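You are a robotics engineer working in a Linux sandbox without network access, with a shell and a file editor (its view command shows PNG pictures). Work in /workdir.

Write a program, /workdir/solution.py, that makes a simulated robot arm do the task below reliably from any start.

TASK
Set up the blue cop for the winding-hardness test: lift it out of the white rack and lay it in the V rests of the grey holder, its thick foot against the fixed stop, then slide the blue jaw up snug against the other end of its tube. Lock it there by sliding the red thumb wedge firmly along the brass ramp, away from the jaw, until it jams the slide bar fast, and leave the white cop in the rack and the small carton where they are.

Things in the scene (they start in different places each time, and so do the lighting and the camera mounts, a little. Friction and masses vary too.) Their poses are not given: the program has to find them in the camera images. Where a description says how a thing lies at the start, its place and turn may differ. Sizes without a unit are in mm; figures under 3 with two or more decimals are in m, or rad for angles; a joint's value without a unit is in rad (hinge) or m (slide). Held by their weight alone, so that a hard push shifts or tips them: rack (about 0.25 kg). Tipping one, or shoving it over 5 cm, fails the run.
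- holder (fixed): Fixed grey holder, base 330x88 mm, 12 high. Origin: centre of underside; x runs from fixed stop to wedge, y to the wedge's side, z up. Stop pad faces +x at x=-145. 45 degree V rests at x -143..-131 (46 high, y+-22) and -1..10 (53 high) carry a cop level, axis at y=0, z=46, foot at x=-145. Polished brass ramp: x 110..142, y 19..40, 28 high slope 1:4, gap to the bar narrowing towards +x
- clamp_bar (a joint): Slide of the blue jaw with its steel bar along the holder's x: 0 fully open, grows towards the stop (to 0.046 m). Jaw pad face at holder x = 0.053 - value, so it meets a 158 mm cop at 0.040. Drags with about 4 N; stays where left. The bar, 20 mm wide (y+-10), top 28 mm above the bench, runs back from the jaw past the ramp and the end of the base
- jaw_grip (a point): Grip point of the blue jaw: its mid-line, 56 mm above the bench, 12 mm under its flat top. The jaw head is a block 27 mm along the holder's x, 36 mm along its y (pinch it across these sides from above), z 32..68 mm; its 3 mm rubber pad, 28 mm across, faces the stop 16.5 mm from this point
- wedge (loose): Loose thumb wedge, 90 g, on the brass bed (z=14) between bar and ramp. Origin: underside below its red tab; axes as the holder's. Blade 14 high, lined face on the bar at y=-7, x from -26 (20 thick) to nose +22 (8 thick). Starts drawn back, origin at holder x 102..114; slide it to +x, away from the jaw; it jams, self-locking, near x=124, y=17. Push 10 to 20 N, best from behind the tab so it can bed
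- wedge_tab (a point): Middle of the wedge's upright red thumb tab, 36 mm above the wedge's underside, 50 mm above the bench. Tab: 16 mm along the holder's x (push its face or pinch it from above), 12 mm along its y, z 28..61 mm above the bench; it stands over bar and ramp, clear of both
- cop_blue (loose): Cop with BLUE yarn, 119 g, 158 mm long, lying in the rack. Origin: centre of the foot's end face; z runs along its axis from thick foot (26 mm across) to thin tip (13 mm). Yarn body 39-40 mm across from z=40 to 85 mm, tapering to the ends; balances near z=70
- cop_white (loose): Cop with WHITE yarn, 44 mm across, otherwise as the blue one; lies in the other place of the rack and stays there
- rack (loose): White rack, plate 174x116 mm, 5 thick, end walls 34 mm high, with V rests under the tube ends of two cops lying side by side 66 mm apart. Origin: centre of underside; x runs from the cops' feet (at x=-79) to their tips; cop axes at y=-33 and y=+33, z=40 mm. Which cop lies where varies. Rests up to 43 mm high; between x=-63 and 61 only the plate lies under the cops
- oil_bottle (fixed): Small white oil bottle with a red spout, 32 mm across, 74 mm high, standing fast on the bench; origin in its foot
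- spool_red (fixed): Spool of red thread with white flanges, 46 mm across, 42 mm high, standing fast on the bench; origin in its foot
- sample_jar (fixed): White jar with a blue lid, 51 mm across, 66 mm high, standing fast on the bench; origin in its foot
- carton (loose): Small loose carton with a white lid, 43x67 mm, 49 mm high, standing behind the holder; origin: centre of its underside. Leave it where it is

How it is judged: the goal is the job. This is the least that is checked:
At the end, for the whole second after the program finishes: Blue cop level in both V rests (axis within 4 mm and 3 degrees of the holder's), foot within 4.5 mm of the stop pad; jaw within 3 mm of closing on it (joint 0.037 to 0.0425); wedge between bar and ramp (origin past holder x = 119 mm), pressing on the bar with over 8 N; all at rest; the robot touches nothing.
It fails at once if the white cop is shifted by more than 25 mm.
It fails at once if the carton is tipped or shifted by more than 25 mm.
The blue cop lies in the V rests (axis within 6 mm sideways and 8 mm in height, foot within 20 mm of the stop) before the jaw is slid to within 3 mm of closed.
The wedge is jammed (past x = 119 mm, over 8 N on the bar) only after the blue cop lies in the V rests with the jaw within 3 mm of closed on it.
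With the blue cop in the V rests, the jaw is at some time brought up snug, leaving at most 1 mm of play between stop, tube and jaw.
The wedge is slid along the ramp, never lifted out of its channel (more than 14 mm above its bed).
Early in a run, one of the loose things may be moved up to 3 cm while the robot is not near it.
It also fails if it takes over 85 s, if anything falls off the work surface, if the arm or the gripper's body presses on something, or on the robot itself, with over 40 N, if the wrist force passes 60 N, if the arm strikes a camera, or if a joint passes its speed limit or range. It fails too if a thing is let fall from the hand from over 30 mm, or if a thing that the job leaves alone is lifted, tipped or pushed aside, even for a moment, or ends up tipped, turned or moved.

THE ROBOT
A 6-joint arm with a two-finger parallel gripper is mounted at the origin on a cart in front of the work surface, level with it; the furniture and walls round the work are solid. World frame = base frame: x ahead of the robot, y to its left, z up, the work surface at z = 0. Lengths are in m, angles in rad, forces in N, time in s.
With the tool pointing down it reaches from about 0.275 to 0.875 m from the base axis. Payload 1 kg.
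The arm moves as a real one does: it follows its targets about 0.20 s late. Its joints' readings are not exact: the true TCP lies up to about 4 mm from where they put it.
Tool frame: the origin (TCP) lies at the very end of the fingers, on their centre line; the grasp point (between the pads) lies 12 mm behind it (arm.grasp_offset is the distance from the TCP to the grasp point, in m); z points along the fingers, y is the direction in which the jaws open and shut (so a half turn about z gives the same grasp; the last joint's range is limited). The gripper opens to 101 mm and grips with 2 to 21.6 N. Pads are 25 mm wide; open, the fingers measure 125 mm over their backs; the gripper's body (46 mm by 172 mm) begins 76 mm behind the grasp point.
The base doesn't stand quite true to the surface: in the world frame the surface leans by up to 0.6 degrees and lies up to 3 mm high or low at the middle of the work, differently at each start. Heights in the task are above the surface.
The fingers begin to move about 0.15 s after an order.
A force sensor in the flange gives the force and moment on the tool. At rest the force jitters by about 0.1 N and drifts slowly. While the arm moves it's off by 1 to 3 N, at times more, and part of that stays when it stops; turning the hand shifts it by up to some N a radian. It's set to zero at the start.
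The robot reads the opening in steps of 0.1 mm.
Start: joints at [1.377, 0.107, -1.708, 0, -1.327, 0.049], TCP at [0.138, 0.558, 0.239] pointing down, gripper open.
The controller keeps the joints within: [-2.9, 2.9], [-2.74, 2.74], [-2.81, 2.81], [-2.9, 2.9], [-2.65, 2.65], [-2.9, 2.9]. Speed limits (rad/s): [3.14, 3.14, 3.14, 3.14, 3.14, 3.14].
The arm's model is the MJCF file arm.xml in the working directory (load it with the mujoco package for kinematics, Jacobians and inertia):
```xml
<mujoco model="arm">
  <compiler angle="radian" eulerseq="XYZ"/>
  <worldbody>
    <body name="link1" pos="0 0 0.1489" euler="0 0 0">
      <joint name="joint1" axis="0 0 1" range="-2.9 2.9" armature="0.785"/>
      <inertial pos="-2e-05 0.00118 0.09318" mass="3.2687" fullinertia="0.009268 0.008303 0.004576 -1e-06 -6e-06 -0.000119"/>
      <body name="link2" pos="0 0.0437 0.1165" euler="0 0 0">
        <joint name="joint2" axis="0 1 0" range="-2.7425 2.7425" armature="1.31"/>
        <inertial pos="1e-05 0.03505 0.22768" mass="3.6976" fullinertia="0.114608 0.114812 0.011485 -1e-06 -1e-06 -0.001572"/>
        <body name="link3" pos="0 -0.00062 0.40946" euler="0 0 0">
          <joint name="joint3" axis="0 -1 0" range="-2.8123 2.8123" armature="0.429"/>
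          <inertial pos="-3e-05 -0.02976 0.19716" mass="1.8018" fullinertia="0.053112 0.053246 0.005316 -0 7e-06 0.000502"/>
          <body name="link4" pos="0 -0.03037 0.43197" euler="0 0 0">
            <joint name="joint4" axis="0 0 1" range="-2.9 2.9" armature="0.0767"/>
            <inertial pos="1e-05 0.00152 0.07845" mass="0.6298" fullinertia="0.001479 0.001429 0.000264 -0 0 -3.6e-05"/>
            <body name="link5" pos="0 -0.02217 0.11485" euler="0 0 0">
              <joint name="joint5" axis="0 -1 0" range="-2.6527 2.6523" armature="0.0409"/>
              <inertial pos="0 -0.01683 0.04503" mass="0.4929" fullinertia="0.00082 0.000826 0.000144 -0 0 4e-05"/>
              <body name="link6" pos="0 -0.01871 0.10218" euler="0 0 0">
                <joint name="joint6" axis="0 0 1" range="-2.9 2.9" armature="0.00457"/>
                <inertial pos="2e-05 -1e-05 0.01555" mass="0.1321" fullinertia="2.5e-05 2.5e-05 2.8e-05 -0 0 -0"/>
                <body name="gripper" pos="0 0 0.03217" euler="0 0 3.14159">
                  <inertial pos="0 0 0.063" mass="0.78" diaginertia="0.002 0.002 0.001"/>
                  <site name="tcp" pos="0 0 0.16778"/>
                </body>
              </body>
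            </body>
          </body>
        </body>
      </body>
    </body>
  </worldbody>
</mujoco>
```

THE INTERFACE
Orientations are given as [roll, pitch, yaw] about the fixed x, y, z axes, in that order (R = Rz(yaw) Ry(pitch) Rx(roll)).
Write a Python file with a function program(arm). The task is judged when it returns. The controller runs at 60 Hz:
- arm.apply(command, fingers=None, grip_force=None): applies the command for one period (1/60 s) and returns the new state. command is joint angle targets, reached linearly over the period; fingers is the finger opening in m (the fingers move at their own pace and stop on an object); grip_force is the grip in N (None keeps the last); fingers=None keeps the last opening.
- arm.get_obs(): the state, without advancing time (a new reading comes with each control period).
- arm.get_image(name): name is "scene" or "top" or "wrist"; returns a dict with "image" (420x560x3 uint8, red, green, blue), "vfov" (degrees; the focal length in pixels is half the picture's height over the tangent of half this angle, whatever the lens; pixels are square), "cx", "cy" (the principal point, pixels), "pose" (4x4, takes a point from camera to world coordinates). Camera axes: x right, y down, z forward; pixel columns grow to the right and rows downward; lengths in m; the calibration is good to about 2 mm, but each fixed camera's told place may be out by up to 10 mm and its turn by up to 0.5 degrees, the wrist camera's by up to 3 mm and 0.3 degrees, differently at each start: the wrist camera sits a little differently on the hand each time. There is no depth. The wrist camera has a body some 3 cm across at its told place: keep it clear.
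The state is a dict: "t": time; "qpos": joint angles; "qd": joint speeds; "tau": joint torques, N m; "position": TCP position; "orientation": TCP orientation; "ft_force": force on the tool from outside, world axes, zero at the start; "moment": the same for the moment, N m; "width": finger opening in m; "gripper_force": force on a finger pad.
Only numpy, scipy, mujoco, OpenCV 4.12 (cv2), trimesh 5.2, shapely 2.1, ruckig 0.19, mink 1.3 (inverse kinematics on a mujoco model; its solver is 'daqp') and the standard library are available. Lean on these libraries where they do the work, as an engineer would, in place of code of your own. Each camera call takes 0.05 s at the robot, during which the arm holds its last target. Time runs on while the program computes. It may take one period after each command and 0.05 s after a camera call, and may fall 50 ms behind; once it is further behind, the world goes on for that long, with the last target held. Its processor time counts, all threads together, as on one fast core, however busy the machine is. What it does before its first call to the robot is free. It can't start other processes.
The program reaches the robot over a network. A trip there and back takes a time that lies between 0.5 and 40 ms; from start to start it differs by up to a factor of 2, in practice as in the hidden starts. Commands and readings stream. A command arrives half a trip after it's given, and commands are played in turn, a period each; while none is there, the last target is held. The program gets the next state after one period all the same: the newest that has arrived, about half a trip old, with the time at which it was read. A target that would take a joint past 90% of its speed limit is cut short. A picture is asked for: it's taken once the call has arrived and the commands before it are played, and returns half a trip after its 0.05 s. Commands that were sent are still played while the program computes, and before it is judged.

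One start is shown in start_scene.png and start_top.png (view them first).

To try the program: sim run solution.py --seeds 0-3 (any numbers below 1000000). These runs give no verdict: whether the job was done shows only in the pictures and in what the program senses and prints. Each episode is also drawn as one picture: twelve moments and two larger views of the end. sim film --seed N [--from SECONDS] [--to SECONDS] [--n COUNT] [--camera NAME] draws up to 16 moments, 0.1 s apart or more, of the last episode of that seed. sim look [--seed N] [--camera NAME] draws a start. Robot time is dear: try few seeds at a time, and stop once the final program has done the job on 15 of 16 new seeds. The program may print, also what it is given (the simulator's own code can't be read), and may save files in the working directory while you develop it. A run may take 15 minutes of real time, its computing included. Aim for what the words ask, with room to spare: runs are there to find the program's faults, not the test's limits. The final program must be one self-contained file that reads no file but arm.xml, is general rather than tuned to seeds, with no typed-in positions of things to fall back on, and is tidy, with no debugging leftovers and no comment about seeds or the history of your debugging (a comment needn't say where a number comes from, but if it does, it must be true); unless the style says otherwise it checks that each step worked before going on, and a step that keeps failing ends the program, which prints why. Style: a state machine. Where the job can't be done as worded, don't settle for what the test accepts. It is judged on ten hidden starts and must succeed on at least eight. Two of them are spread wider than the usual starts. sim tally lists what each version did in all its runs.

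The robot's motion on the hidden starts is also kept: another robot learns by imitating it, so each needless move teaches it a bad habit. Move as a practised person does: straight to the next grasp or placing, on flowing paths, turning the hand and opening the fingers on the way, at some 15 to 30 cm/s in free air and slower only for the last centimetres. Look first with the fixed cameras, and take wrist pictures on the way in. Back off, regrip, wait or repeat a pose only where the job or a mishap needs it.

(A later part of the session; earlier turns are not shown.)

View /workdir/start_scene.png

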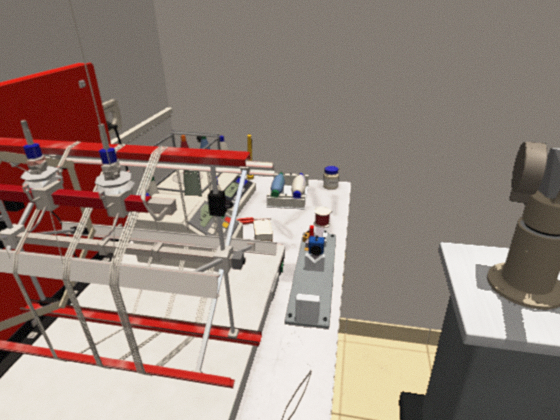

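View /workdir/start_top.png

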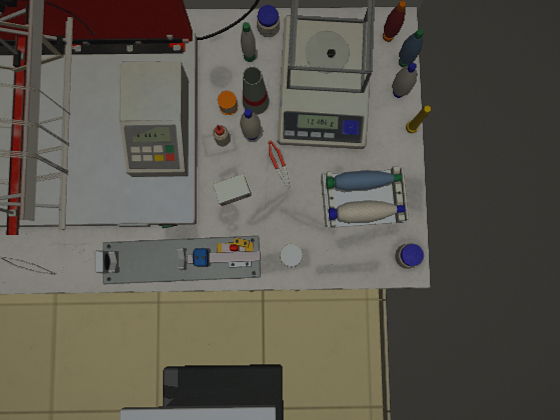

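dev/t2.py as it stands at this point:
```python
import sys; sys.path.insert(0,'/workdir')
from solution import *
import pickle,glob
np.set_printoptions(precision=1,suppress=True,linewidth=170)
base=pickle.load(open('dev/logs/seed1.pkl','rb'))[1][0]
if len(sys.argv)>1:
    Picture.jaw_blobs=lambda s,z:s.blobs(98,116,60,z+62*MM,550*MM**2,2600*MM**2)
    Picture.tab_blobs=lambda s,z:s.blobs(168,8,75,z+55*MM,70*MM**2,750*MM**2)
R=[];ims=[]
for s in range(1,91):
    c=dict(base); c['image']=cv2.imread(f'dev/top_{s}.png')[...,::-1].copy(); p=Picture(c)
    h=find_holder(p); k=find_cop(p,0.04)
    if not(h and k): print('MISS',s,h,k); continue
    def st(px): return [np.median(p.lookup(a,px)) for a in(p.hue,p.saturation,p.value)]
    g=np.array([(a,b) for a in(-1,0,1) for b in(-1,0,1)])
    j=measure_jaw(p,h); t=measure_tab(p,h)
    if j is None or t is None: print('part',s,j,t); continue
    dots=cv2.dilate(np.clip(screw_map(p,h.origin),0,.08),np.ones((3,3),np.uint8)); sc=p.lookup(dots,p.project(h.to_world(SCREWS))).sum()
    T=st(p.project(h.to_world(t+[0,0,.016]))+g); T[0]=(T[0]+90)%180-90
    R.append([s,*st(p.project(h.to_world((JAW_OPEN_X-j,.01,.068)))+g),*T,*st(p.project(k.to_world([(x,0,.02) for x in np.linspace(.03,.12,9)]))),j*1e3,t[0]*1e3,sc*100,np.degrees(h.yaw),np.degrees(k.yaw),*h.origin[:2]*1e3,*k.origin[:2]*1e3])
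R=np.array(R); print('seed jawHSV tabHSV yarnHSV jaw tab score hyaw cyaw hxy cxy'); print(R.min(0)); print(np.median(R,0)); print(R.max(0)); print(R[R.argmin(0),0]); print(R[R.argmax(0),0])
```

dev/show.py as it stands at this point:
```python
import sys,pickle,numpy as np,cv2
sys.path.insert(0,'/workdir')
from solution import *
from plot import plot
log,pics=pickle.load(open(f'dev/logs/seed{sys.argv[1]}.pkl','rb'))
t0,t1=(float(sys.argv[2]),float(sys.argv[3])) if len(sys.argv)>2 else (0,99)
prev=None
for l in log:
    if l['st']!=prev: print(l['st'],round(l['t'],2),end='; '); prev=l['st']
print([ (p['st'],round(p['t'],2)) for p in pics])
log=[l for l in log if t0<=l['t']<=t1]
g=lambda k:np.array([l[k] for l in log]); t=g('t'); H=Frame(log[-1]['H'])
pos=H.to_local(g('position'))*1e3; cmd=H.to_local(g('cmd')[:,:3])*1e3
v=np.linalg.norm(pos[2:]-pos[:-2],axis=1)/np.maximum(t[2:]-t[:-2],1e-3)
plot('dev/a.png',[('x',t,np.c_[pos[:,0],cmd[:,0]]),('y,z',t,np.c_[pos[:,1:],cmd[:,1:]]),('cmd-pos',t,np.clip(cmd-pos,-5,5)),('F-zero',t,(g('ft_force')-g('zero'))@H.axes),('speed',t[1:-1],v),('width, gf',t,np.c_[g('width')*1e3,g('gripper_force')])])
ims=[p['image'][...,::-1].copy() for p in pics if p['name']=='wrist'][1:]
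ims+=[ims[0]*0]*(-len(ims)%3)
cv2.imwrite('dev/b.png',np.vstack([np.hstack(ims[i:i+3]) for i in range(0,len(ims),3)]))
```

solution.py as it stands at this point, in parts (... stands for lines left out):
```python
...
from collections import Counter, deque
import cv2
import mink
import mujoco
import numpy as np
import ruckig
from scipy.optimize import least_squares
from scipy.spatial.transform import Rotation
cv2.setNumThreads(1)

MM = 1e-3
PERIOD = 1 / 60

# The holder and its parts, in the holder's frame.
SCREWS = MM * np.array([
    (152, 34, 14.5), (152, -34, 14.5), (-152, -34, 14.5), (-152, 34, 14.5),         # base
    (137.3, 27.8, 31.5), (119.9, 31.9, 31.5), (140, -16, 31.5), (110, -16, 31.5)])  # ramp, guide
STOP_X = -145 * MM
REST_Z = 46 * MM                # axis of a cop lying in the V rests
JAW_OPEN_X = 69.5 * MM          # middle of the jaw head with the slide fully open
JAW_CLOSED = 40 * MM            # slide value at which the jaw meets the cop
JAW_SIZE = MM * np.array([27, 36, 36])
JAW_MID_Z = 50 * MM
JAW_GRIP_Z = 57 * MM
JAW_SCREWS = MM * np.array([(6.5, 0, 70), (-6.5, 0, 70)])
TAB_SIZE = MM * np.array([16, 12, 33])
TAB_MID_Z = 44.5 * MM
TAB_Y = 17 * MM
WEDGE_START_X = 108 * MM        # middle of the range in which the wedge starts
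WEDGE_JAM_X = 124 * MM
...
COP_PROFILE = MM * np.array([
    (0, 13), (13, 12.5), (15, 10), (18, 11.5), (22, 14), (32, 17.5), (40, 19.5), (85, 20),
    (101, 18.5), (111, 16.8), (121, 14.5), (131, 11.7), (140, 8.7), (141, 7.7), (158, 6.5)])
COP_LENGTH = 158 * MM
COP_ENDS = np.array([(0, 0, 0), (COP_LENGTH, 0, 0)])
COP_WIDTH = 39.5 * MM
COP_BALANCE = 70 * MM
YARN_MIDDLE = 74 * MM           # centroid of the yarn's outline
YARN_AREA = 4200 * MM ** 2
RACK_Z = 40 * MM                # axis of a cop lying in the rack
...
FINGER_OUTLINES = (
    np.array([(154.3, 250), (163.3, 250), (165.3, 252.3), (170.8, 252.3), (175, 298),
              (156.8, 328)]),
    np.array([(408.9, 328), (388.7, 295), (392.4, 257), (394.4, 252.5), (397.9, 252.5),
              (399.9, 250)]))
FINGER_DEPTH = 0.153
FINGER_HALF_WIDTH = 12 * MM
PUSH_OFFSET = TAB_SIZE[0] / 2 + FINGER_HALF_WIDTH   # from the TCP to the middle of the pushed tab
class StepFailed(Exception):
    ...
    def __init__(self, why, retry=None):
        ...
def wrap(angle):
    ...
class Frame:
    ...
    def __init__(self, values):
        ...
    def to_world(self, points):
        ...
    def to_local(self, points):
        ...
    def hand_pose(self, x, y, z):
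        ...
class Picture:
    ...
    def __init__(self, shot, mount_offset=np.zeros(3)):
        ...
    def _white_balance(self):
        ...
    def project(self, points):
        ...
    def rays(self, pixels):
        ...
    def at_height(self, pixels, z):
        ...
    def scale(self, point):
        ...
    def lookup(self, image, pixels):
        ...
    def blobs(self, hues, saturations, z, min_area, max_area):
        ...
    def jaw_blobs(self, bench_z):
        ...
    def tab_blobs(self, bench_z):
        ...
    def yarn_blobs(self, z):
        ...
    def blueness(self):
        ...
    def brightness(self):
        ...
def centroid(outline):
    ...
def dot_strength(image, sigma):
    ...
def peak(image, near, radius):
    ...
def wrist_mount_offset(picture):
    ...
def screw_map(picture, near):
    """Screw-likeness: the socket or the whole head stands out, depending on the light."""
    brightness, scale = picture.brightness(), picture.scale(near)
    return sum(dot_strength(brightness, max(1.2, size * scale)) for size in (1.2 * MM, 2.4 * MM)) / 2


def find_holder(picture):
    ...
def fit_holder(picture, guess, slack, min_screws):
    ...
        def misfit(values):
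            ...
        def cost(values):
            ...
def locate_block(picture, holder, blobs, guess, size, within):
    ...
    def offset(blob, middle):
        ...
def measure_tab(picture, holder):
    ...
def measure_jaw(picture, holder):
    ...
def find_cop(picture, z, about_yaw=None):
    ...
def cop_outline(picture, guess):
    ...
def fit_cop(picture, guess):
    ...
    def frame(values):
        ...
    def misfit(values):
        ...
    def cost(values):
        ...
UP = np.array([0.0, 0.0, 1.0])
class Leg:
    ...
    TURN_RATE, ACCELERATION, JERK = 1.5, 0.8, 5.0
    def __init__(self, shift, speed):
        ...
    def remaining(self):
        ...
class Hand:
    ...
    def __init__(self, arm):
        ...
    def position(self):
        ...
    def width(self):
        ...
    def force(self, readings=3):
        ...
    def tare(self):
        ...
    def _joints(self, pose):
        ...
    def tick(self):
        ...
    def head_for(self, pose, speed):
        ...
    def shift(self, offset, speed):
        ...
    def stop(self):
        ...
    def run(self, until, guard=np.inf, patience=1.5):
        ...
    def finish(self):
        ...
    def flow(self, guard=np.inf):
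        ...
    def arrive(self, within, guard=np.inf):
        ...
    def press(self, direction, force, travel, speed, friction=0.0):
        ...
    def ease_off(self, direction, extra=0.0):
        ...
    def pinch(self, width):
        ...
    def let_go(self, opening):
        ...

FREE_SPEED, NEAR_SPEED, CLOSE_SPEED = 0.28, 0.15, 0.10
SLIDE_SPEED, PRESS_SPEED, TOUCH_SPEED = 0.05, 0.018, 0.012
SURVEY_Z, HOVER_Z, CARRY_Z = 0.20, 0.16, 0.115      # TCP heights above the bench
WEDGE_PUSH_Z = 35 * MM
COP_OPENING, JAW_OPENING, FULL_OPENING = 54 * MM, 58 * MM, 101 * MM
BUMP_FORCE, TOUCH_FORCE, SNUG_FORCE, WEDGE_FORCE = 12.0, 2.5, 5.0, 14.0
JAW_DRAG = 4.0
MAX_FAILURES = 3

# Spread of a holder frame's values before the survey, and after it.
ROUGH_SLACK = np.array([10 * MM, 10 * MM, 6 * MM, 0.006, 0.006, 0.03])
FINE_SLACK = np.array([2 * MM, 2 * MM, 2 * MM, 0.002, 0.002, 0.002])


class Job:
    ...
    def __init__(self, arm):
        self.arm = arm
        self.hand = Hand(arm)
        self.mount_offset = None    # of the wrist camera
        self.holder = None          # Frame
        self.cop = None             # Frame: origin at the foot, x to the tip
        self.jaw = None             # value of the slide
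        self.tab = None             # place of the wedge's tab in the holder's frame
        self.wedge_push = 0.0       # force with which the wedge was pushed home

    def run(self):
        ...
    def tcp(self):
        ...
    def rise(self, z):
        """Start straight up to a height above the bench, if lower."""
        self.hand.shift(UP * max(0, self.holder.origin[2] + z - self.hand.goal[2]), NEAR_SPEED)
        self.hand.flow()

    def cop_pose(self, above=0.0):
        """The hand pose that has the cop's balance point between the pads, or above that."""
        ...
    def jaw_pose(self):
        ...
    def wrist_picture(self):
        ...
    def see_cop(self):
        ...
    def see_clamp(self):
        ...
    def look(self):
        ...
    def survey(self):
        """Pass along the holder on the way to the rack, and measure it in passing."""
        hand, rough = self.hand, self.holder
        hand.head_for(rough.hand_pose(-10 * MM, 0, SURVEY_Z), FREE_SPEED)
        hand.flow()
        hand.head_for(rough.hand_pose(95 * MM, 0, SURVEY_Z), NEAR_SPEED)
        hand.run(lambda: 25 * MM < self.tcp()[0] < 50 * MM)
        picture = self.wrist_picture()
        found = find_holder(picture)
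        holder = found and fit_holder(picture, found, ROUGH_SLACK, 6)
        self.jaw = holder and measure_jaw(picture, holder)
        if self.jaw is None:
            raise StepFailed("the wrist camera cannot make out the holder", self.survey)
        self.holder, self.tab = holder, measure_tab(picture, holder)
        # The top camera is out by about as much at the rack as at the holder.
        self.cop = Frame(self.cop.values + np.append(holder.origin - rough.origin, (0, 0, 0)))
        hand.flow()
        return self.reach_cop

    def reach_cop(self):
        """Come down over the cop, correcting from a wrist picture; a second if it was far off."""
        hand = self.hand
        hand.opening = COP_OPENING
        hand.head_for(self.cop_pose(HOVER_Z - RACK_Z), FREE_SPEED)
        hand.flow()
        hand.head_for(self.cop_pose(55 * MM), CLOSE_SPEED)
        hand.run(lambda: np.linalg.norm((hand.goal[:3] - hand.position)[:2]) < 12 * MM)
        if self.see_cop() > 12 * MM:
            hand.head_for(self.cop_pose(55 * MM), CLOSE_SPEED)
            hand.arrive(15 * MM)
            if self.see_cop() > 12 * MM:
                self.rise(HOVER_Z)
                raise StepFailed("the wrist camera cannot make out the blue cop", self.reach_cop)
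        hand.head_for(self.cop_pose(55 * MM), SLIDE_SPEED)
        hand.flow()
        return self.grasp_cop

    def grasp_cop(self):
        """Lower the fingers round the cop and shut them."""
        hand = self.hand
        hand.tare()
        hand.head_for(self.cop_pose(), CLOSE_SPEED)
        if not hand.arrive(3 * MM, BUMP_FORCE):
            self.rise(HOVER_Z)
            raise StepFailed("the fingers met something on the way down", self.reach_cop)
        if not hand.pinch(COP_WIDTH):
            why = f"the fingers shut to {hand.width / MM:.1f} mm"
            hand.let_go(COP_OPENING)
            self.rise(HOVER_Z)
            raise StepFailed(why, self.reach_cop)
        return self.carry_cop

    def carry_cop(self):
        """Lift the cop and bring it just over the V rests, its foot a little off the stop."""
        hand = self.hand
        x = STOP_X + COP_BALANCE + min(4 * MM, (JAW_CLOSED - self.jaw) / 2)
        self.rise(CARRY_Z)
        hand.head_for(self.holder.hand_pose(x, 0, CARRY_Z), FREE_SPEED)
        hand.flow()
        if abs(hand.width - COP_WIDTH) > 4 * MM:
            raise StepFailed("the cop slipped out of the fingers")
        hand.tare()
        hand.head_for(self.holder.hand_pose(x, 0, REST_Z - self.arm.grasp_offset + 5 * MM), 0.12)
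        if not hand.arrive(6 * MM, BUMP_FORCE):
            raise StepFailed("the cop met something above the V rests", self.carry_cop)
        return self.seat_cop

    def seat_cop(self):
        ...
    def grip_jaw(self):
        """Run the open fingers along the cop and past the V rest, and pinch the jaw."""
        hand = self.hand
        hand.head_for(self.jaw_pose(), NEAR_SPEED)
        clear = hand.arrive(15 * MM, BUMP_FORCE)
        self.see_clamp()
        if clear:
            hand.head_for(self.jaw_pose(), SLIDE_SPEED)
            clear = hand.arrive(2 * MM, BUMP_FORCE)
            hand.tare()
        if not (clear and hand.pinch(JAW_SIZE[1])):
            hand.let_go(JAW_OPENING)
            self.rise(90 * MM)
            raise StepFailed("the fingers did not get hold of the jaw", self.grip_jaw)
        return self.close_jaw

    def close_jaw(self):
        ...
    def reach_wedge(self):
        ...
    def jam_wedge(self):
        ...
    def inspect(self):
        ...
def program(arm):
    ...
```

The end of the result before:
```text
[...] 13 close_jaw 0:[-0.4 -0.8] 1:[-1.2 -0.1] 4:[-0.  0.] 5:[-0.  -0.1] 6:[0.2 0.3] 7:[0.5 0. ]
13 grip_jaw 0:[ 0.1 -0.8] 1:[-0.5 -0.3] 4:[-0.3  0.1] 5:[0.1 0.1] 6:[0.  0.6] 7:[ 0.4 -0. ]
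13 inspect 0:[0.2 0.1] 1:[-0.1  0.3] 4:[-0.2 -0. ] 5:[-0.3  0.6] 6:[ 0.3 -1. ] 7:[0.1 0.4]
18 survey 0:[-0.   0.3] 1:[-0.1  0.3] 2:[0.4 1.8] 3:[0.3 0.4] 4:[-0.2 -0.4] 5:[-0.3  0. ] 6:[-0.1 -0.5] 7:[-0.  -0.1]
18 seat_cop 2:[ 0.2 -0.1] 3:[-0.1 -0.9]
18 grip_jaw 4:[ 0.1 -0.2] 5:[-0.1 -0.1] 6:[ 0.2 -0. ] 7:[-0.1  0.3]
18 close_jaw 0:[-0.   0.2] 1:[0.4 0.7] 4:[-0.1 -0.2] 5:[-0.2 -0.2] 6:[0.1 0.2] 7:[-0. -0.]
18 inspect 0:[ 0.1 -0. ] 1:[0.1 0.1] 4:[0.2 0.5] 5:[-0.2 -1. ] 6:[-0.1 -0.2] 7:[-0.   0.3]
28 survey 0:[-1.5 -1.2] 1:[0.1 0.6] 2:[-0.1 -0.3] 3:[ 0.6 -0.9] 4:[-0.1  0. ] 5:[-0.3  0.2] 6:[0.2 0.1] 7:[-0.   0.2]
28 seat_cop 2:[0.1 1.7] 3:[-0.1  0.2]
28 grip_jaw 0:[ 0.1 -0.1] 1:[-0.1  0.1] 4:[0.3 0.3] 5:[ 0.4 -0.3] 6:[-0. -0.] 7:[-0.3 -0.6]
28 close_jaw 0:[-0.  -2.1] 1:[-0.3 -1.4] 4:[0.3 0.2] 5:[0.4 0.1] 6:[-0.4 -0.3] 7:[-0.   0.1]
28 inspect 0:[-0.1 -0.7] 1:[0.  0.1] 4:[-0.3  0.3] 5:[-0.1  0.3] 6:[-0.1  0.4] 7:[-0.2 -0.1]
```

```bash
cd /workdir; python3 - <<'E'
s=open('solution.py').read()
a=s.index("    (152, 34, 14.5)"); b=s.index("STOP_X =")
s=s[:a]+'''    (151.1, 34.2, 16), (151.1, -34.2, 16), (-151.1, -34.2, 16), (-151.1, 34.2, 16),     # base
    (136.5, 27.4, 33.3), (119.2, 31.8, 33.3),                                           # ramp
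    (139.2, -15.6, 35.2), (109.2, -15.6, 35.2)])                                        # guide
'''+s[b:]
open('solution.py','w').write(s)
E
python3 dev/an.py 1 2 34 11 13 18 28; python3 dev/t2.py
```

```text
== seed 1 [ 2.3 -1.5 -0.1]
  survey     [0.0 0.0 0.0] [    2.8     0.0    -1.7 -1496.4] jaw 10.4 tab [107.7  18.4]
  cop z-40 over holder plane -1.3 corr [-1.0  3.3 -3.7  0.0  0.0 -1.6]
  cop z-40 over holder plane 0.3 corr [  -19.3   135.0     1.6     0.0     0.0 -3142.3]
  seat [-0.5  1.0 -0.7 -0.5  1.2 -0.7]
  grip_jaw   [ 0.1  0.2 -0.1] [    2.7    -0.3    -2.0 -1496.0] jaw 10.3 tab [107.4  17.9]
  close_jaw  [-0.0  0.4  0.1] [    2.9    -0.2    -2.0 -1496.1] jaw 40.0 tab [107.0  17.7]
  inspect    [ 0.2 -0.0 -0.0] [    2.7    -0.3    -2.0 -1496.3] jaw 40.1 tab [125.6  17.4]
  seat tcp [-75.4   0.3  36.1] Fmax [4.8 2.7 4.9] Fmin [-1.1 -1.3  0.2]
  jaw tcp 62.2 -> 32.3 travel 29.9 Fmax [10.1  0.6  5.9] Fmin [-0.2 -3.1  0.4]
  wedge tcp at 3N 67.3 max 105.1 Fmax [0.1 1.0 6.7] Fmin [-15.2  -2.1  -3.2]
== seed 2 [-0.2 -2.4 -0.8]
  survey     [ 0.0  0.0 -0.0] [   -1.3    -0.5    -6.7 -1637.9] jaw 20.4 tab [110.9  17.4]
  cop z-40 over holder plane -1.0 corr [-0.3  3.6  1.3  0.0  0.0  2.8]
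  seat [-2.0  0.6  3.2 -2.0  1.0  3.2]
  grip_jaw   [-0.9  0.8  1.8] [    0.5    -0.8    -7.0 -1637.1] jaw 20.0 tab [111.2  17.2]
  close_jaw  [-1.3  0.8  2.0] [    0.7    -1.1    -6.6 -1637.4] jaw 40.4 tab [110.7  17.3]
  inspect    [-1.2  0.3  1.5] [    0.3    -1.3    -6.4 -1637.3] jaw 40.9 tab [125.5  16.6]
  seat tcp [-77.2   0.3  38.5] Fmax [ 7.2  1.4 10.6] Fmin [-1.1 -4.3 -0.4]
  jaw tcp 51.4 -> 31.3 travel 20.1 Fmax [11.0 -0.4  1.2] Fmin [-0.1 -3.2 -1.0]
  wedge tcp at 3N 102.6 max 103.7 Fmax [0.8 0.9 4.9] Fmin [-15.1  -1.2  -0.3]
== seed 34 [ 1.3 -2.0 -0.1]
  survey     [0.0 0.0 0.0] [   -0.8     0.6    -1.8 -1543.8] jaw 16.1 tab [111.6  17.5]
  cop z-40 over holder plane 0.7 corr [-1.7 -0.6  0.2  0.0  0.0  0.3]
  seat [1.0 1.8 0.8 1.0 1.8 0.8]
  grip_jaw   [-0.3  1.0  0.8] [   -0.0     0.4    -2.1 -1543.7] jaw 15.9 tab [111.8  17.4]
  close_jaw  [-0.4  1.0  1.0] [    0.2    -0.1    -1.9 -1543.6] jaw 39.7 tab [111.3  17.5]
  inspect    [-0.0  0.5  0.7] [   -0.1    -0.2    -1.9 -1543.9] jaw 39.9 tab [125.5  16.8]
  seat tcp [-72.0   1.6  37.2] Fmax [ 3.7  2.2 10.8] Fmin [-0.3 -2.6 -0.2]
  jaw tcp 56.1 -> 32.1 travel 24.0 Fmax [11.5  0.5  0.6] Fmin [-1.3 -1.6 -1.2]
  wedge tcp at 3N 103.6 max 104.9 Fmax [0.7 0.9 5.3] Fmin [-15.1  -2.6  -1.1]
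== seed 11 [-0.7 -2.2 -1.8]
  survey     [ 0.0 -0.0 -0.0] [   -3.6     0.7    -4.9 -1647.8] jaw 5.0 tab [113.1  18.1]
  cop z-40 over holder plane -1.8 corr [-3.1  1.9 -0.0  0.0  0.0  3.3]
  seat [-2.5  1.0  1.8 -2.5  1.4  1.8]
  grip_jaw   [-1.1  1.1  2.3] [   -1.3     0.8    -5.5 -1647.5] jaw 4.3 tab [114.0  17.1]
  close_jaw  [-1.9  1.4  2.5] [   -1.2     0.6    -5.9 -1646.6] jaw 39.9 tab [113.2  17.2]
  inspect    [-1.9  0.5  1.8] [   -1.8     0.6    -5.9 -1646.4] jaw 40.2 tab [125.8  16.7]
  seat tcp [-77.7   0.1  34.3] Fmax [6.3 2.1 8.2] Fmin [-1.4 -3.2 -0.7]
  jaw tcp 66.9 -> 31.5 travel 35.5 Fmax [11.5 -0.5  1.2] Fmin [-0.5 -2.5 -0.9]
  wedge tcp at 3N 101.8 max 103.1 Fmax [0.6 0.4 6.1] Fmin [-14.9  -2.6  -0.5]
== seed 13 [-1.3 -0.7  1.0]
  survey     [-0.0 -0.0 -0.0] [    3.1    -1.0    -4.8 -1608.3] jaw 2.3 tab [113.4  17.7]
  cop z-40 over holder plane -1.3 corr [ 0.0  2.1 -0.5  0.0  0.0  2.5]
  seat [-1.5  1.0  0.4 -1.5  1.1  0.4]
  grip_jaw   [-0.7  0.5  0.9] [    4.0    -1.5    -4.9 -1608.1] jaw 1.4 tab [114.2  17.4]
  close_jaw  [-0.8  0.6  0.5] [    3.6    -2.2    -4.6 -1607.9] jaw 39.6 tab [113.0  17.5]
  grip_jaw   [-0.7  0.6  0.5] [    3.7    -2.8    -4.3 -1608.0] jaw 39.5 tab [113.0  17.6]
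  close_jaw  [-0.6  0.7  0.0] [    3.2    -2.9    -4.3 -1607.4] jaw 40.2 tab [112.9  17.6]
  inspect    [-0.5  0.3 -0.0] [    3.2    -3.1    -4.4 -1607.8] jaw 40.0 tab [125.4  16.9]
  seat tcp [-75.4   0.6  38.0] Fmax [6.4 2.7 8.3] Fmin [-0.3 -2.8 -0.5]
  jaw tcp 69.0 -> 28.0 travel 40.9 Fmax [10.8  4.4  2.0] Fmin [-0.8  0.4 -3.5]
  wedge tcp at 3N 103.1 max 103.8 Fmax [0.9 0.8 2.8] Fmin [-15.1  -0.7  -1.0]
== seed 18 [-0.2 -2.4  1.3]
  survey     [ 0.0 -0.0  0.0] [    3.0     2.8    -2.6 -1640.8] jaw 32.6 tab [109.1  17.4]
  cop z-40 over holder plane -0.3 corr [-0.7 -1.2  0.2  0.0  0.0 -4.4]
  seat [-1.1 -0.4  1.1 -1.1  0.2  1.1]
  grip_jaw   [-0.8  0.2  0.4] [    3.4     2.7    -2.6 -1640.0] jaw 32.4 tab [108.6  17.3]
  close_jaw  [-1.2  0.3  0.5] [    3.5     2.8    -2.9 -1638.9] jaw 39.8 tab [108.8  17.2]
  inspect    [-1.1  0.1  0.5] [    3.4     2.9    -2.9 -1638.7] jaw 40.1 tab [125.6  16.6]
  seat tcp [-75.8  -0.6  36.0] Fmax [6.7 0.4 6.2] Fmin [-0.4 -2.8 -0.2]
  jaw tcp 39.9 -> 32.4 travel 7.4 Fmax [11.4  0.7  1.3] Fmin [-0.6 -1.9 -0.8]
  wedge tcp at 3N 102.3 max 104.0 Fmax [0.2 1.1 3.7] Fmin [-15.0  -2.9  -1.0]
== seed 28 [ 1.5  1.5 -0.6]
  survey     [ 0.0 -0.0  0.0] [    2.1    -0.5    -0.8 -1539.2] jaw 16.4 tab [109.7  17.9]
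  cop z-40 over holder plane 1.8 corr [-5.1  2.4  0.1  0.0  0.0 -3.9]
  seat [-1.8  0.8  1.2 -1.8  1.1  1.2]
  grip_jaw   [-1.1  0.6  3.3] [    5.3    -0.5    -1.8 -1539.2] jaw 15.3 tab [109.7  17.1]
  close_jaw  [-1.0  0.7  3.1] [    5.1    -0.4    -1.7 -1539.4] jaw 39.7 tab [109.2  17.3]
  inspect    [-0.6  0.2  2.4] [    4.4    -0.4    -1.6 -1539.1] jaw 40.1 tab [125.6  16.5]
  seat tcp [-76.4   0.1  37.0] Fmax [6.2 2.3 6.7] Fmin [-0.4 -2.0 -0.1]
  jaw tcp 56.4 -> 31.9 travel 24.5 Fmax [11.8 -0.1  0.7] Fmin [-0.5 -2.5 -1.9]
  wedge tcp at 3N 102.7 max 104.1 Fmax [0.1 1.0 5.0] Fmin [-14.9  -2.2  -0.8]
seed jawHSV tabHSV yarnHSV jaw tab score hyaw cyaw hxy cxy
[   1.   105.   125.    76.     0.   164.    98.   105.    55.    89.     0.    99.6   46.7  -96.6 -121.2  405.4 -105.5  391.9 -305.2]
[  45.5  107.   187.5   93.5    1.   220.5  124.   106.    84.   102.    19.8  106.9   60.5  -90.9  -86.1  435.9   33.4  523.7 -236.6]
[  90.   110.   204.   120.     3.   235.   143.   110.   112.   125.    35.1  113.5   64.   -85.5  -52.6  467.8  108.8  622.9 -114.1]
[ 1.  4. 34. 60.  1. 84. 23.  4. 34. 17. 25. 29. 68. 79. 13. 33. 17. 57. 13.]
[90. 17. 78. 78.  8. 14. 31. 17. 78. 78.  6.  7.  4. 10. 18. 86. 28. 17. 62.]
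```

```bash
cd /workdir; sim film --seed 28 --from 1.5 --to 11.5 --n 6 --camera top; python3 - <<'E'
import pickle,cv2,numpy as np
p=pickle.load(open(sorted(__import__('glob').glob('/workdir/dev/s_*.pkl'))[0],'rb'))[1]
print(p[0]['pose'].round(4).tolist(),p[1]['pose'].round(4).tolist())
a=cv2.resize(p[0]['image'][0:280,0:140,::-1],None,fx=4,fy=4,interpolation=cv2.INTER_CUBIC)
b=cv2.resize(p[1]['image'][120:400,60:320,::-1],None,fx=4,fy=4,interpolation=cv2.INTER_CUBIC)
cv2.imwrite('/workdir/dev/a.png',np.hstack([a,b]))
E
ls -t pics | head -2
```

View /workdir/dev/a.png

```text
picture: /workdir/pics/part_0_28.png
[[-0.019, -0.9942, 0.1054, 0.4036], [-0.9998, 0.0187, -0.0045, -0.1612], [0.0025, -0.1055, -0.9944, 1.3615], [0.0, 0.0, 0.0, 1.0]] [[-0.978, -0.1024, 0.1819, 0.3955], [-0.2087, 0.4634, -0.8612, 0.7767], [0.0039, -0.8802, -0.4746, 0.5632], [0.0, 0.0, 0.0, 1.0]]
part_0_28.png
film_13_28.png
```

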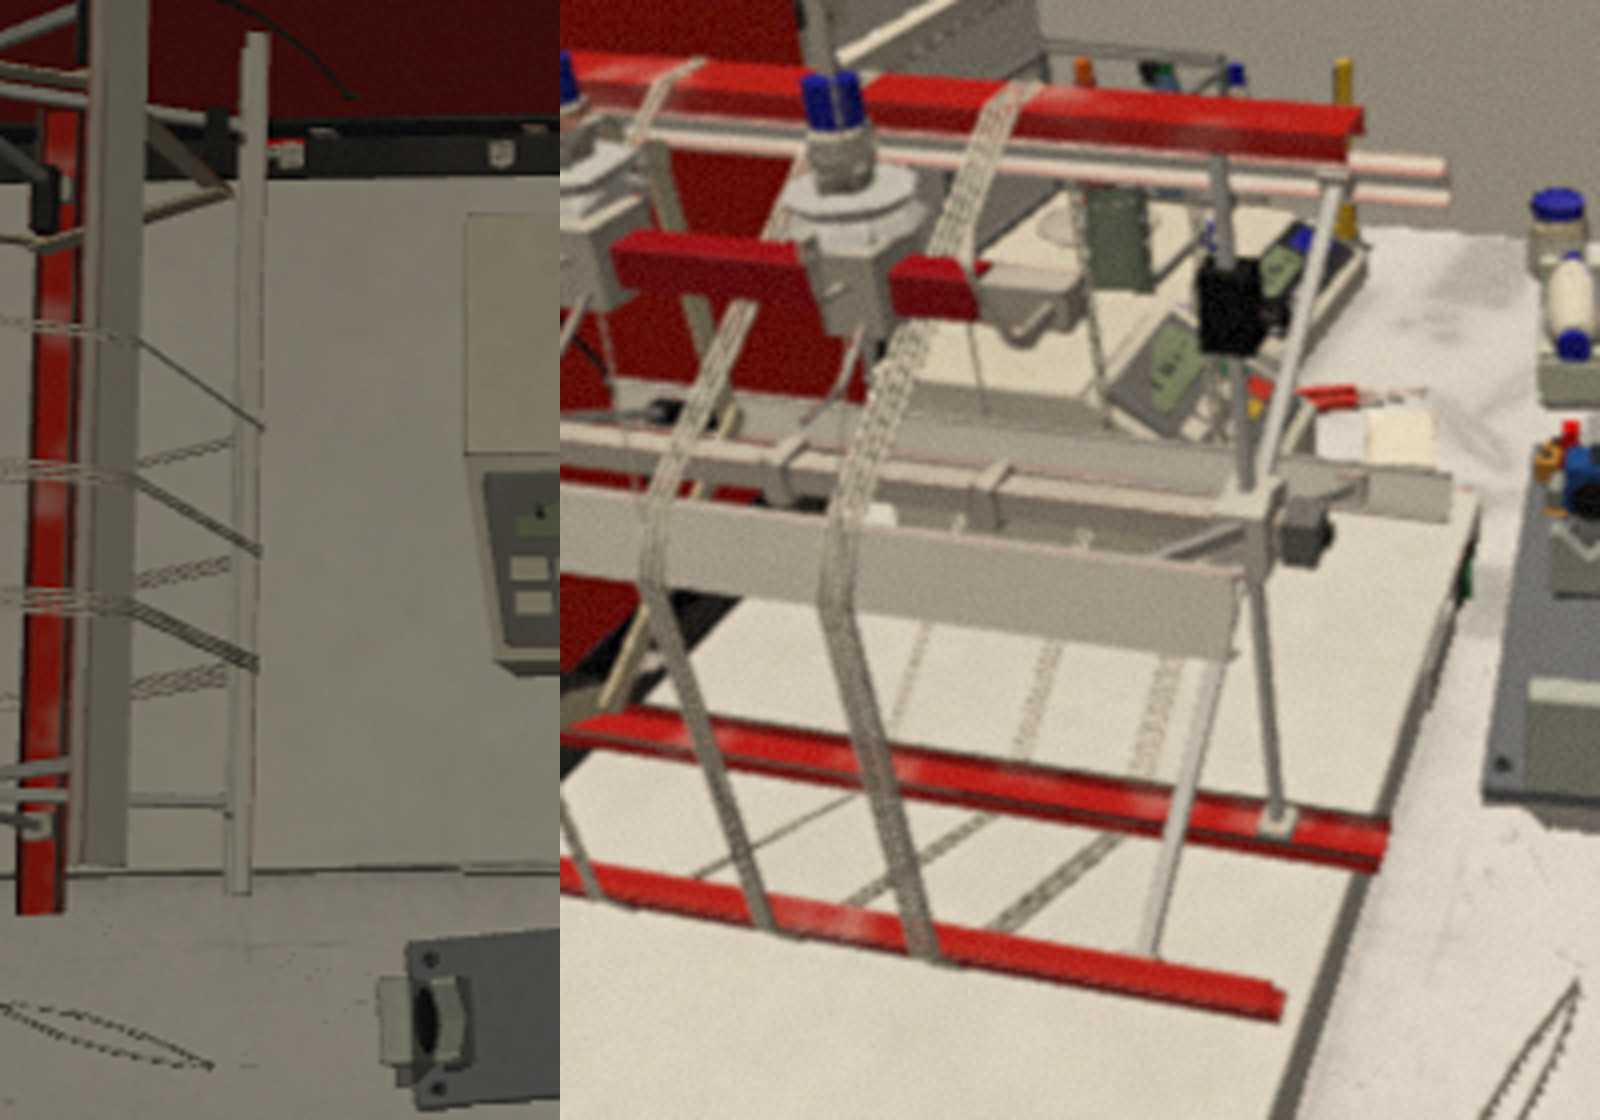

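```bash
cd /workdir; cat > dev/tri.py <<'E'
import sys,pickle,glob,numpy as np
sys.path.insert(0,'/workdir')
from solution import *
np.set_printoptions(precision=3,suppress=True)
p=pickle.load(open(sorted(glob.glob('dev/s_*.pkl'))[0],'rb'))[1]; T,S=Picture(p[0]),Picture(p[1])
for a in[(59.5,223),(26,216),(10,228)]:
  for b in[(282,161),(282,168),(282,244),(260,150),(266,332)]:
    d1,d2=T.rays(a),S.rays(b); t=np.linalg.lstsq(np.c_[d1,-d2],S.origin-T.origin,rcond=None)[0]
    e=np.linalg.norm(T.origin+t[0]*d1-S.origin-t[1]*d2)
    if e<0.02: print(a,b,T.origin+t[0]*d1,round(e,3))
m=mujoco.MjModel.from_xml_path('arm.xml'); d=mujoco.MjData(m)
log=pickle.load(open('dev/logs/seed28.pkl','rb'))[0]
for l in log[60:200:15]+[l for l in log if l['st']=='seat_cop'][:1]+[max((l for l in log if l['st']=='carry_cop' and l['position'][2]>.1),key=lambda l:l['position'][1])]:
    d.qpos[:]=l['qpos']; mujoco.mj_kinematics(m,d); print(l['st'],l['position'],round(l['orientation'][2],2),d.xpos[4],d.xpos[5],d.xpos[6])
E
python3 dev/tri.py
```

View /workdir/pics/part_0_28.png

```text
(59.5, 223) (282, 244) [0.496 0.235 0.196] 0.008
(59.5, 223) (266, 332) [0.508 0.286 0.044] 0.013
(26, 216) (282, 161) [0.496 0.238 0.344] 0.009
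(26, 216) (282, 168) [0.497 0.241 0.334] 0.007
(26, 216) (282, 244) [0.507 0.283 0.229] 0.012
(26, 216) (266, 332) [0.519 0.335 0.095] 0.01
(10, 228) (282, 244) [0.485 0.305 0.243] 0.005
(10, 228) (266, 332) [0.494 0.357 0.118] 0.009
survey [0.229 0.43  0.225] 0.51 [0.146 0.347 0.558] [0.212 0.438 0.527] [0.229 0.43  0.425]
survey [0.27  0.374 0.221] 0.15 [0.176 0.301 0.554] [0.254 0.383 0.523] [0.27  0.373 0.421]
survey [0.31  0.317 0.217] -0.21 [0.207 0.259 0.55 ] [0.296 0.328 0.519] [0.31  0.316 0.417]
survey [0.351 0.26  0.213] -0.58 [0.24  0.219 0.546] [0.338 0.273 0.515] [0.351 0.259 0.413]
survey [0.391 0.203 0.208] -0.94 [0.275 0.18  0.543] [0.38  0.218 0.51 ] [0.39  0.202 0.408]
survey [0.43  0.146 0.204] -1.29 [0.312 0.142 0.54 ] [0.422 0.163 0.506] [0.429 0.146 0.404]
survey [0.453 0.09  0.201] -1.49 [0.337 0.102 0.538] [0.448 0.108 0.503] [0.453 0.09  0.401]
reach_cop [0.459 0.045 0.201] -1.53 [0.344 0.067 0.538] [0.456 0.063 0.503] [0.459 0.044 0.401]
reach_cop [0.462 0.011 0.2  ] -1.53 [0.349 0.042 0.537] [0.46  0.029 0.502] [0.462 0.011 0.4  ]
reach_cop [ 0.477 -0.032  0.195] -1.52 [0.368 0.01  0.534] [ 0.477 -0.013  0.497] [ 0.477 -0.032  0.395]
seat_cop [0.458 0.156 0.048] -1.54 [0.358 0.159 0.418] [0.452 0.173 0.35 ] [0.459 0.156 0.248]
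carry_cop [0.463 0.151 0.101] -1.53 [0.353 0.152 0.46 ] [0.454 0.167 0.403] [0.461 0.15  0.301]
```

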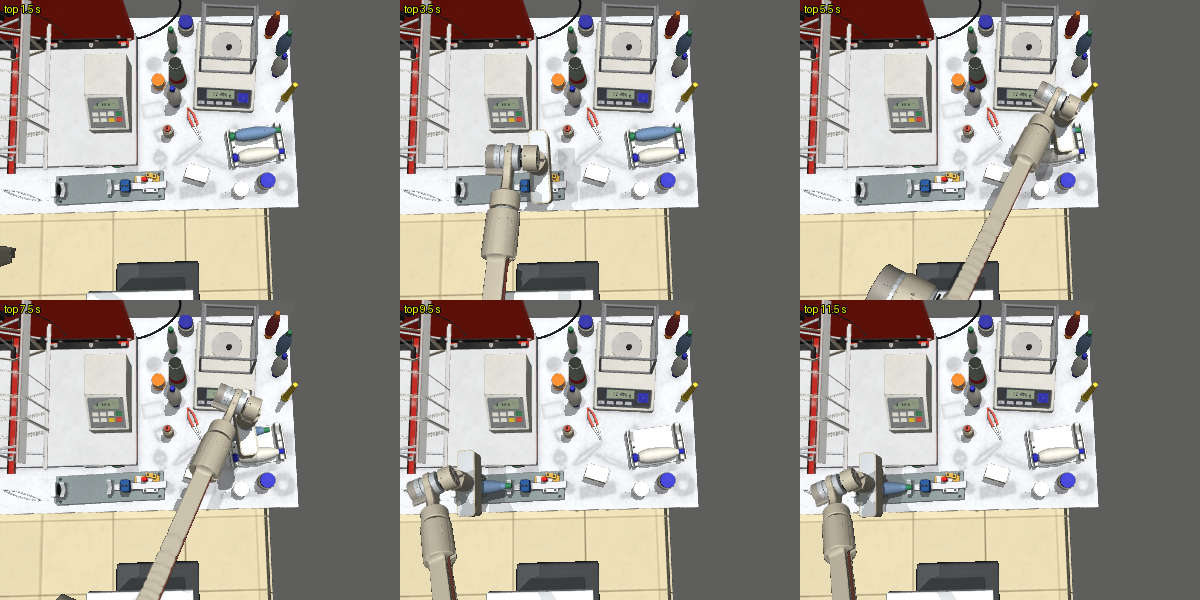

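```bash
cd /workdir; python3 - <<'E'
s=open('solution.py').read()
def rep(a,b):
    global s
    assert s.count(a)==1,(s.count(a),a); s=s.replace(a,b)
rep('''        """Pass along the holder on the way to the rack, and measure it in passing."""
        hand, rough = self.hand, self.holder
        hand.head_for(rough.hand_pose(-10 * MM, 0, SURVEY_Z), FREE_SPEED)
        hand.flow()
        hand.head_for(rough.hand_pose(95 * MM, 0, SURVEY_Z), NEAR_SPEED)
''','''        """Pass along the holder on the way to the rack, and measure it in passing.

        The path keeps to the holder's near side, well clear of the machine behind it.
        """
        hand, rough = self.hand, self.holder
        hand.head_for(rough.hand_pose(0, -45 * MM, SURVEY_Z), FREE_SPEED)
        hand.flow()
        hand.head_for(rough.hand_pose(95 * MM, -20 * MM, SURVEY_Z), NEAR_SPEED)
''')
rep('''        hand.flow()
        return self.reach_cop

    def reach_cop''','''        if JAW_CLOSED - self.jaw < LEAST_PLAY:
            hand.opening = JAW_OPENING
            hand.head_for(self.jaw_pose() + (0, 0, 50 * MM, 0), NEAR_SPEED)
            hand.flow()
            hand.tare()
            return self.grip_jaw
        hand.flow()
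        return self.reach_cop

    def open_jaw(self):
        """Draw back a jaw that leaves too little room to lay the cop in."""
        hand = self.hand
        hand.shift(self.holder.axes[:, 0] * 2 * LEAST_PLAY, SLIDE_SPEED)
        hand.arrive(2 * MM, 2 * BUMP_FORCE)
        hand.let_go(COP_OPENING)
        self.see_clamp()
        if JAW_CLOSED - self.jaw < LEAST_PLAY:
            raise StepFailed(f"the jaw stays at {self.jaw / MM:.1f} mm", self.grip_jaw)
        self.rise(CARRY_Z)
        return self.reach_cop

    def reach_cop''')
rep("min(4 * MM, (JAW_CLOSED - self.jaw) / 2)","min(3 * MM, (JAW_CLOSED - self.jaw) / 2 - MM)")
rep('''self.reach_cop)
        return self.grip_jaw
''','''self.reach_cop)
        self.seated = True
        return self.grip_jaw
''')
rep('''"""Run the open fingers along the cop and past the V rest, and pinch the jaw."""''','''"""Run the open fingers straight to the jaw, astride cop and V rest, and pinch it."""''')
rep("        return self.close_jaw\n","        return self.close_jaw if self.seated else self.open_jaw\n")
rep("        self.jaw = None             # value","        self.seated = False         # whether the cop lies in the V rests\n        self.jaw = None             # value")
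rep("JAW_DRAG = 4.0\n","JAW_DRAG = 4.0\nLEAST_PLAY = 6 * MM     # room needed between stop, cop and jaw to lay the cop in\n")
rep('''    return sum(dot_strength(brightness, max(1.2, size * scale)) for size in (1.2 * MM, 2.4 * MM)) / 2
''','''    socket, head = (dot_strength(brightness, max(1.2, size * MM * scale)) for size in (1.2, 2.4))
    return (socket + head) / 2
''')
open('solution.py','w').write(s)
E
cat > dev/force1.py <<'E'

LEAST_PLAY = 9 * MM
_reach = Job.reach_cop
def reach_cop(self):
    if not hasattr(self, 'bent'):
        self.bent = True
        self.cop = Frame(self.cop.values + (0.025, 0.018, 0, 0, 0, 0.15))
    return _reach(self)
Job.reach_cop = reach_cop
E
cat solution.py dev/force1.py dev/hook.py > dev/forced.py; sim run dev/forced.py --seeds 18 | tee dev/last.txt; cp dev/logs/$(grep -o 'r_[0-9_]*' dev/last.txt).pkl dev/logs/seed918.pkl; python3 dev/show.py 918
```

View /workdir/dev/a.png

View /workdir/dev/b.png

```text
seed 18: ran (25.24 s, 0.06 s of it while the program computed)
  peaks (forces smoothed over 0.04 s; joint_speed as a share of its limit): {'wrist_N': 15.39, 'joint_speed': 0.42}
  printed:
    Done: jaw at 39.9 mm, wedge at 125.3 mm, pushed home with 14.1 N.
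    log r_21539_3822
seed 18 drawn, picture: /workdir/pics/film_14_18.png
1 run
survey 0.14; grip_jaw 3.54; open_jaw 4.82; reach_cop 7.68; grasp_cop 10.04; carry_cop 11.34; seat_cop 14.38; grip_jaw 16.38; close_jaw 18.21; reach_wedge 20.0; jam_wedge 21.02; inspect 22.87; [('look', 0.06), ('look', 0.12), ('survey', 2.76), ('grip_jaw', 4.2), ('open_jaw', 7.18), ('reach_cop', 9.25), ('reach_cop', 9.93), ('seat_cop', 16.36), ('grip_jaw', 17.59), ('close_jaw', 19.98), ('inspect', 23.88)]
```

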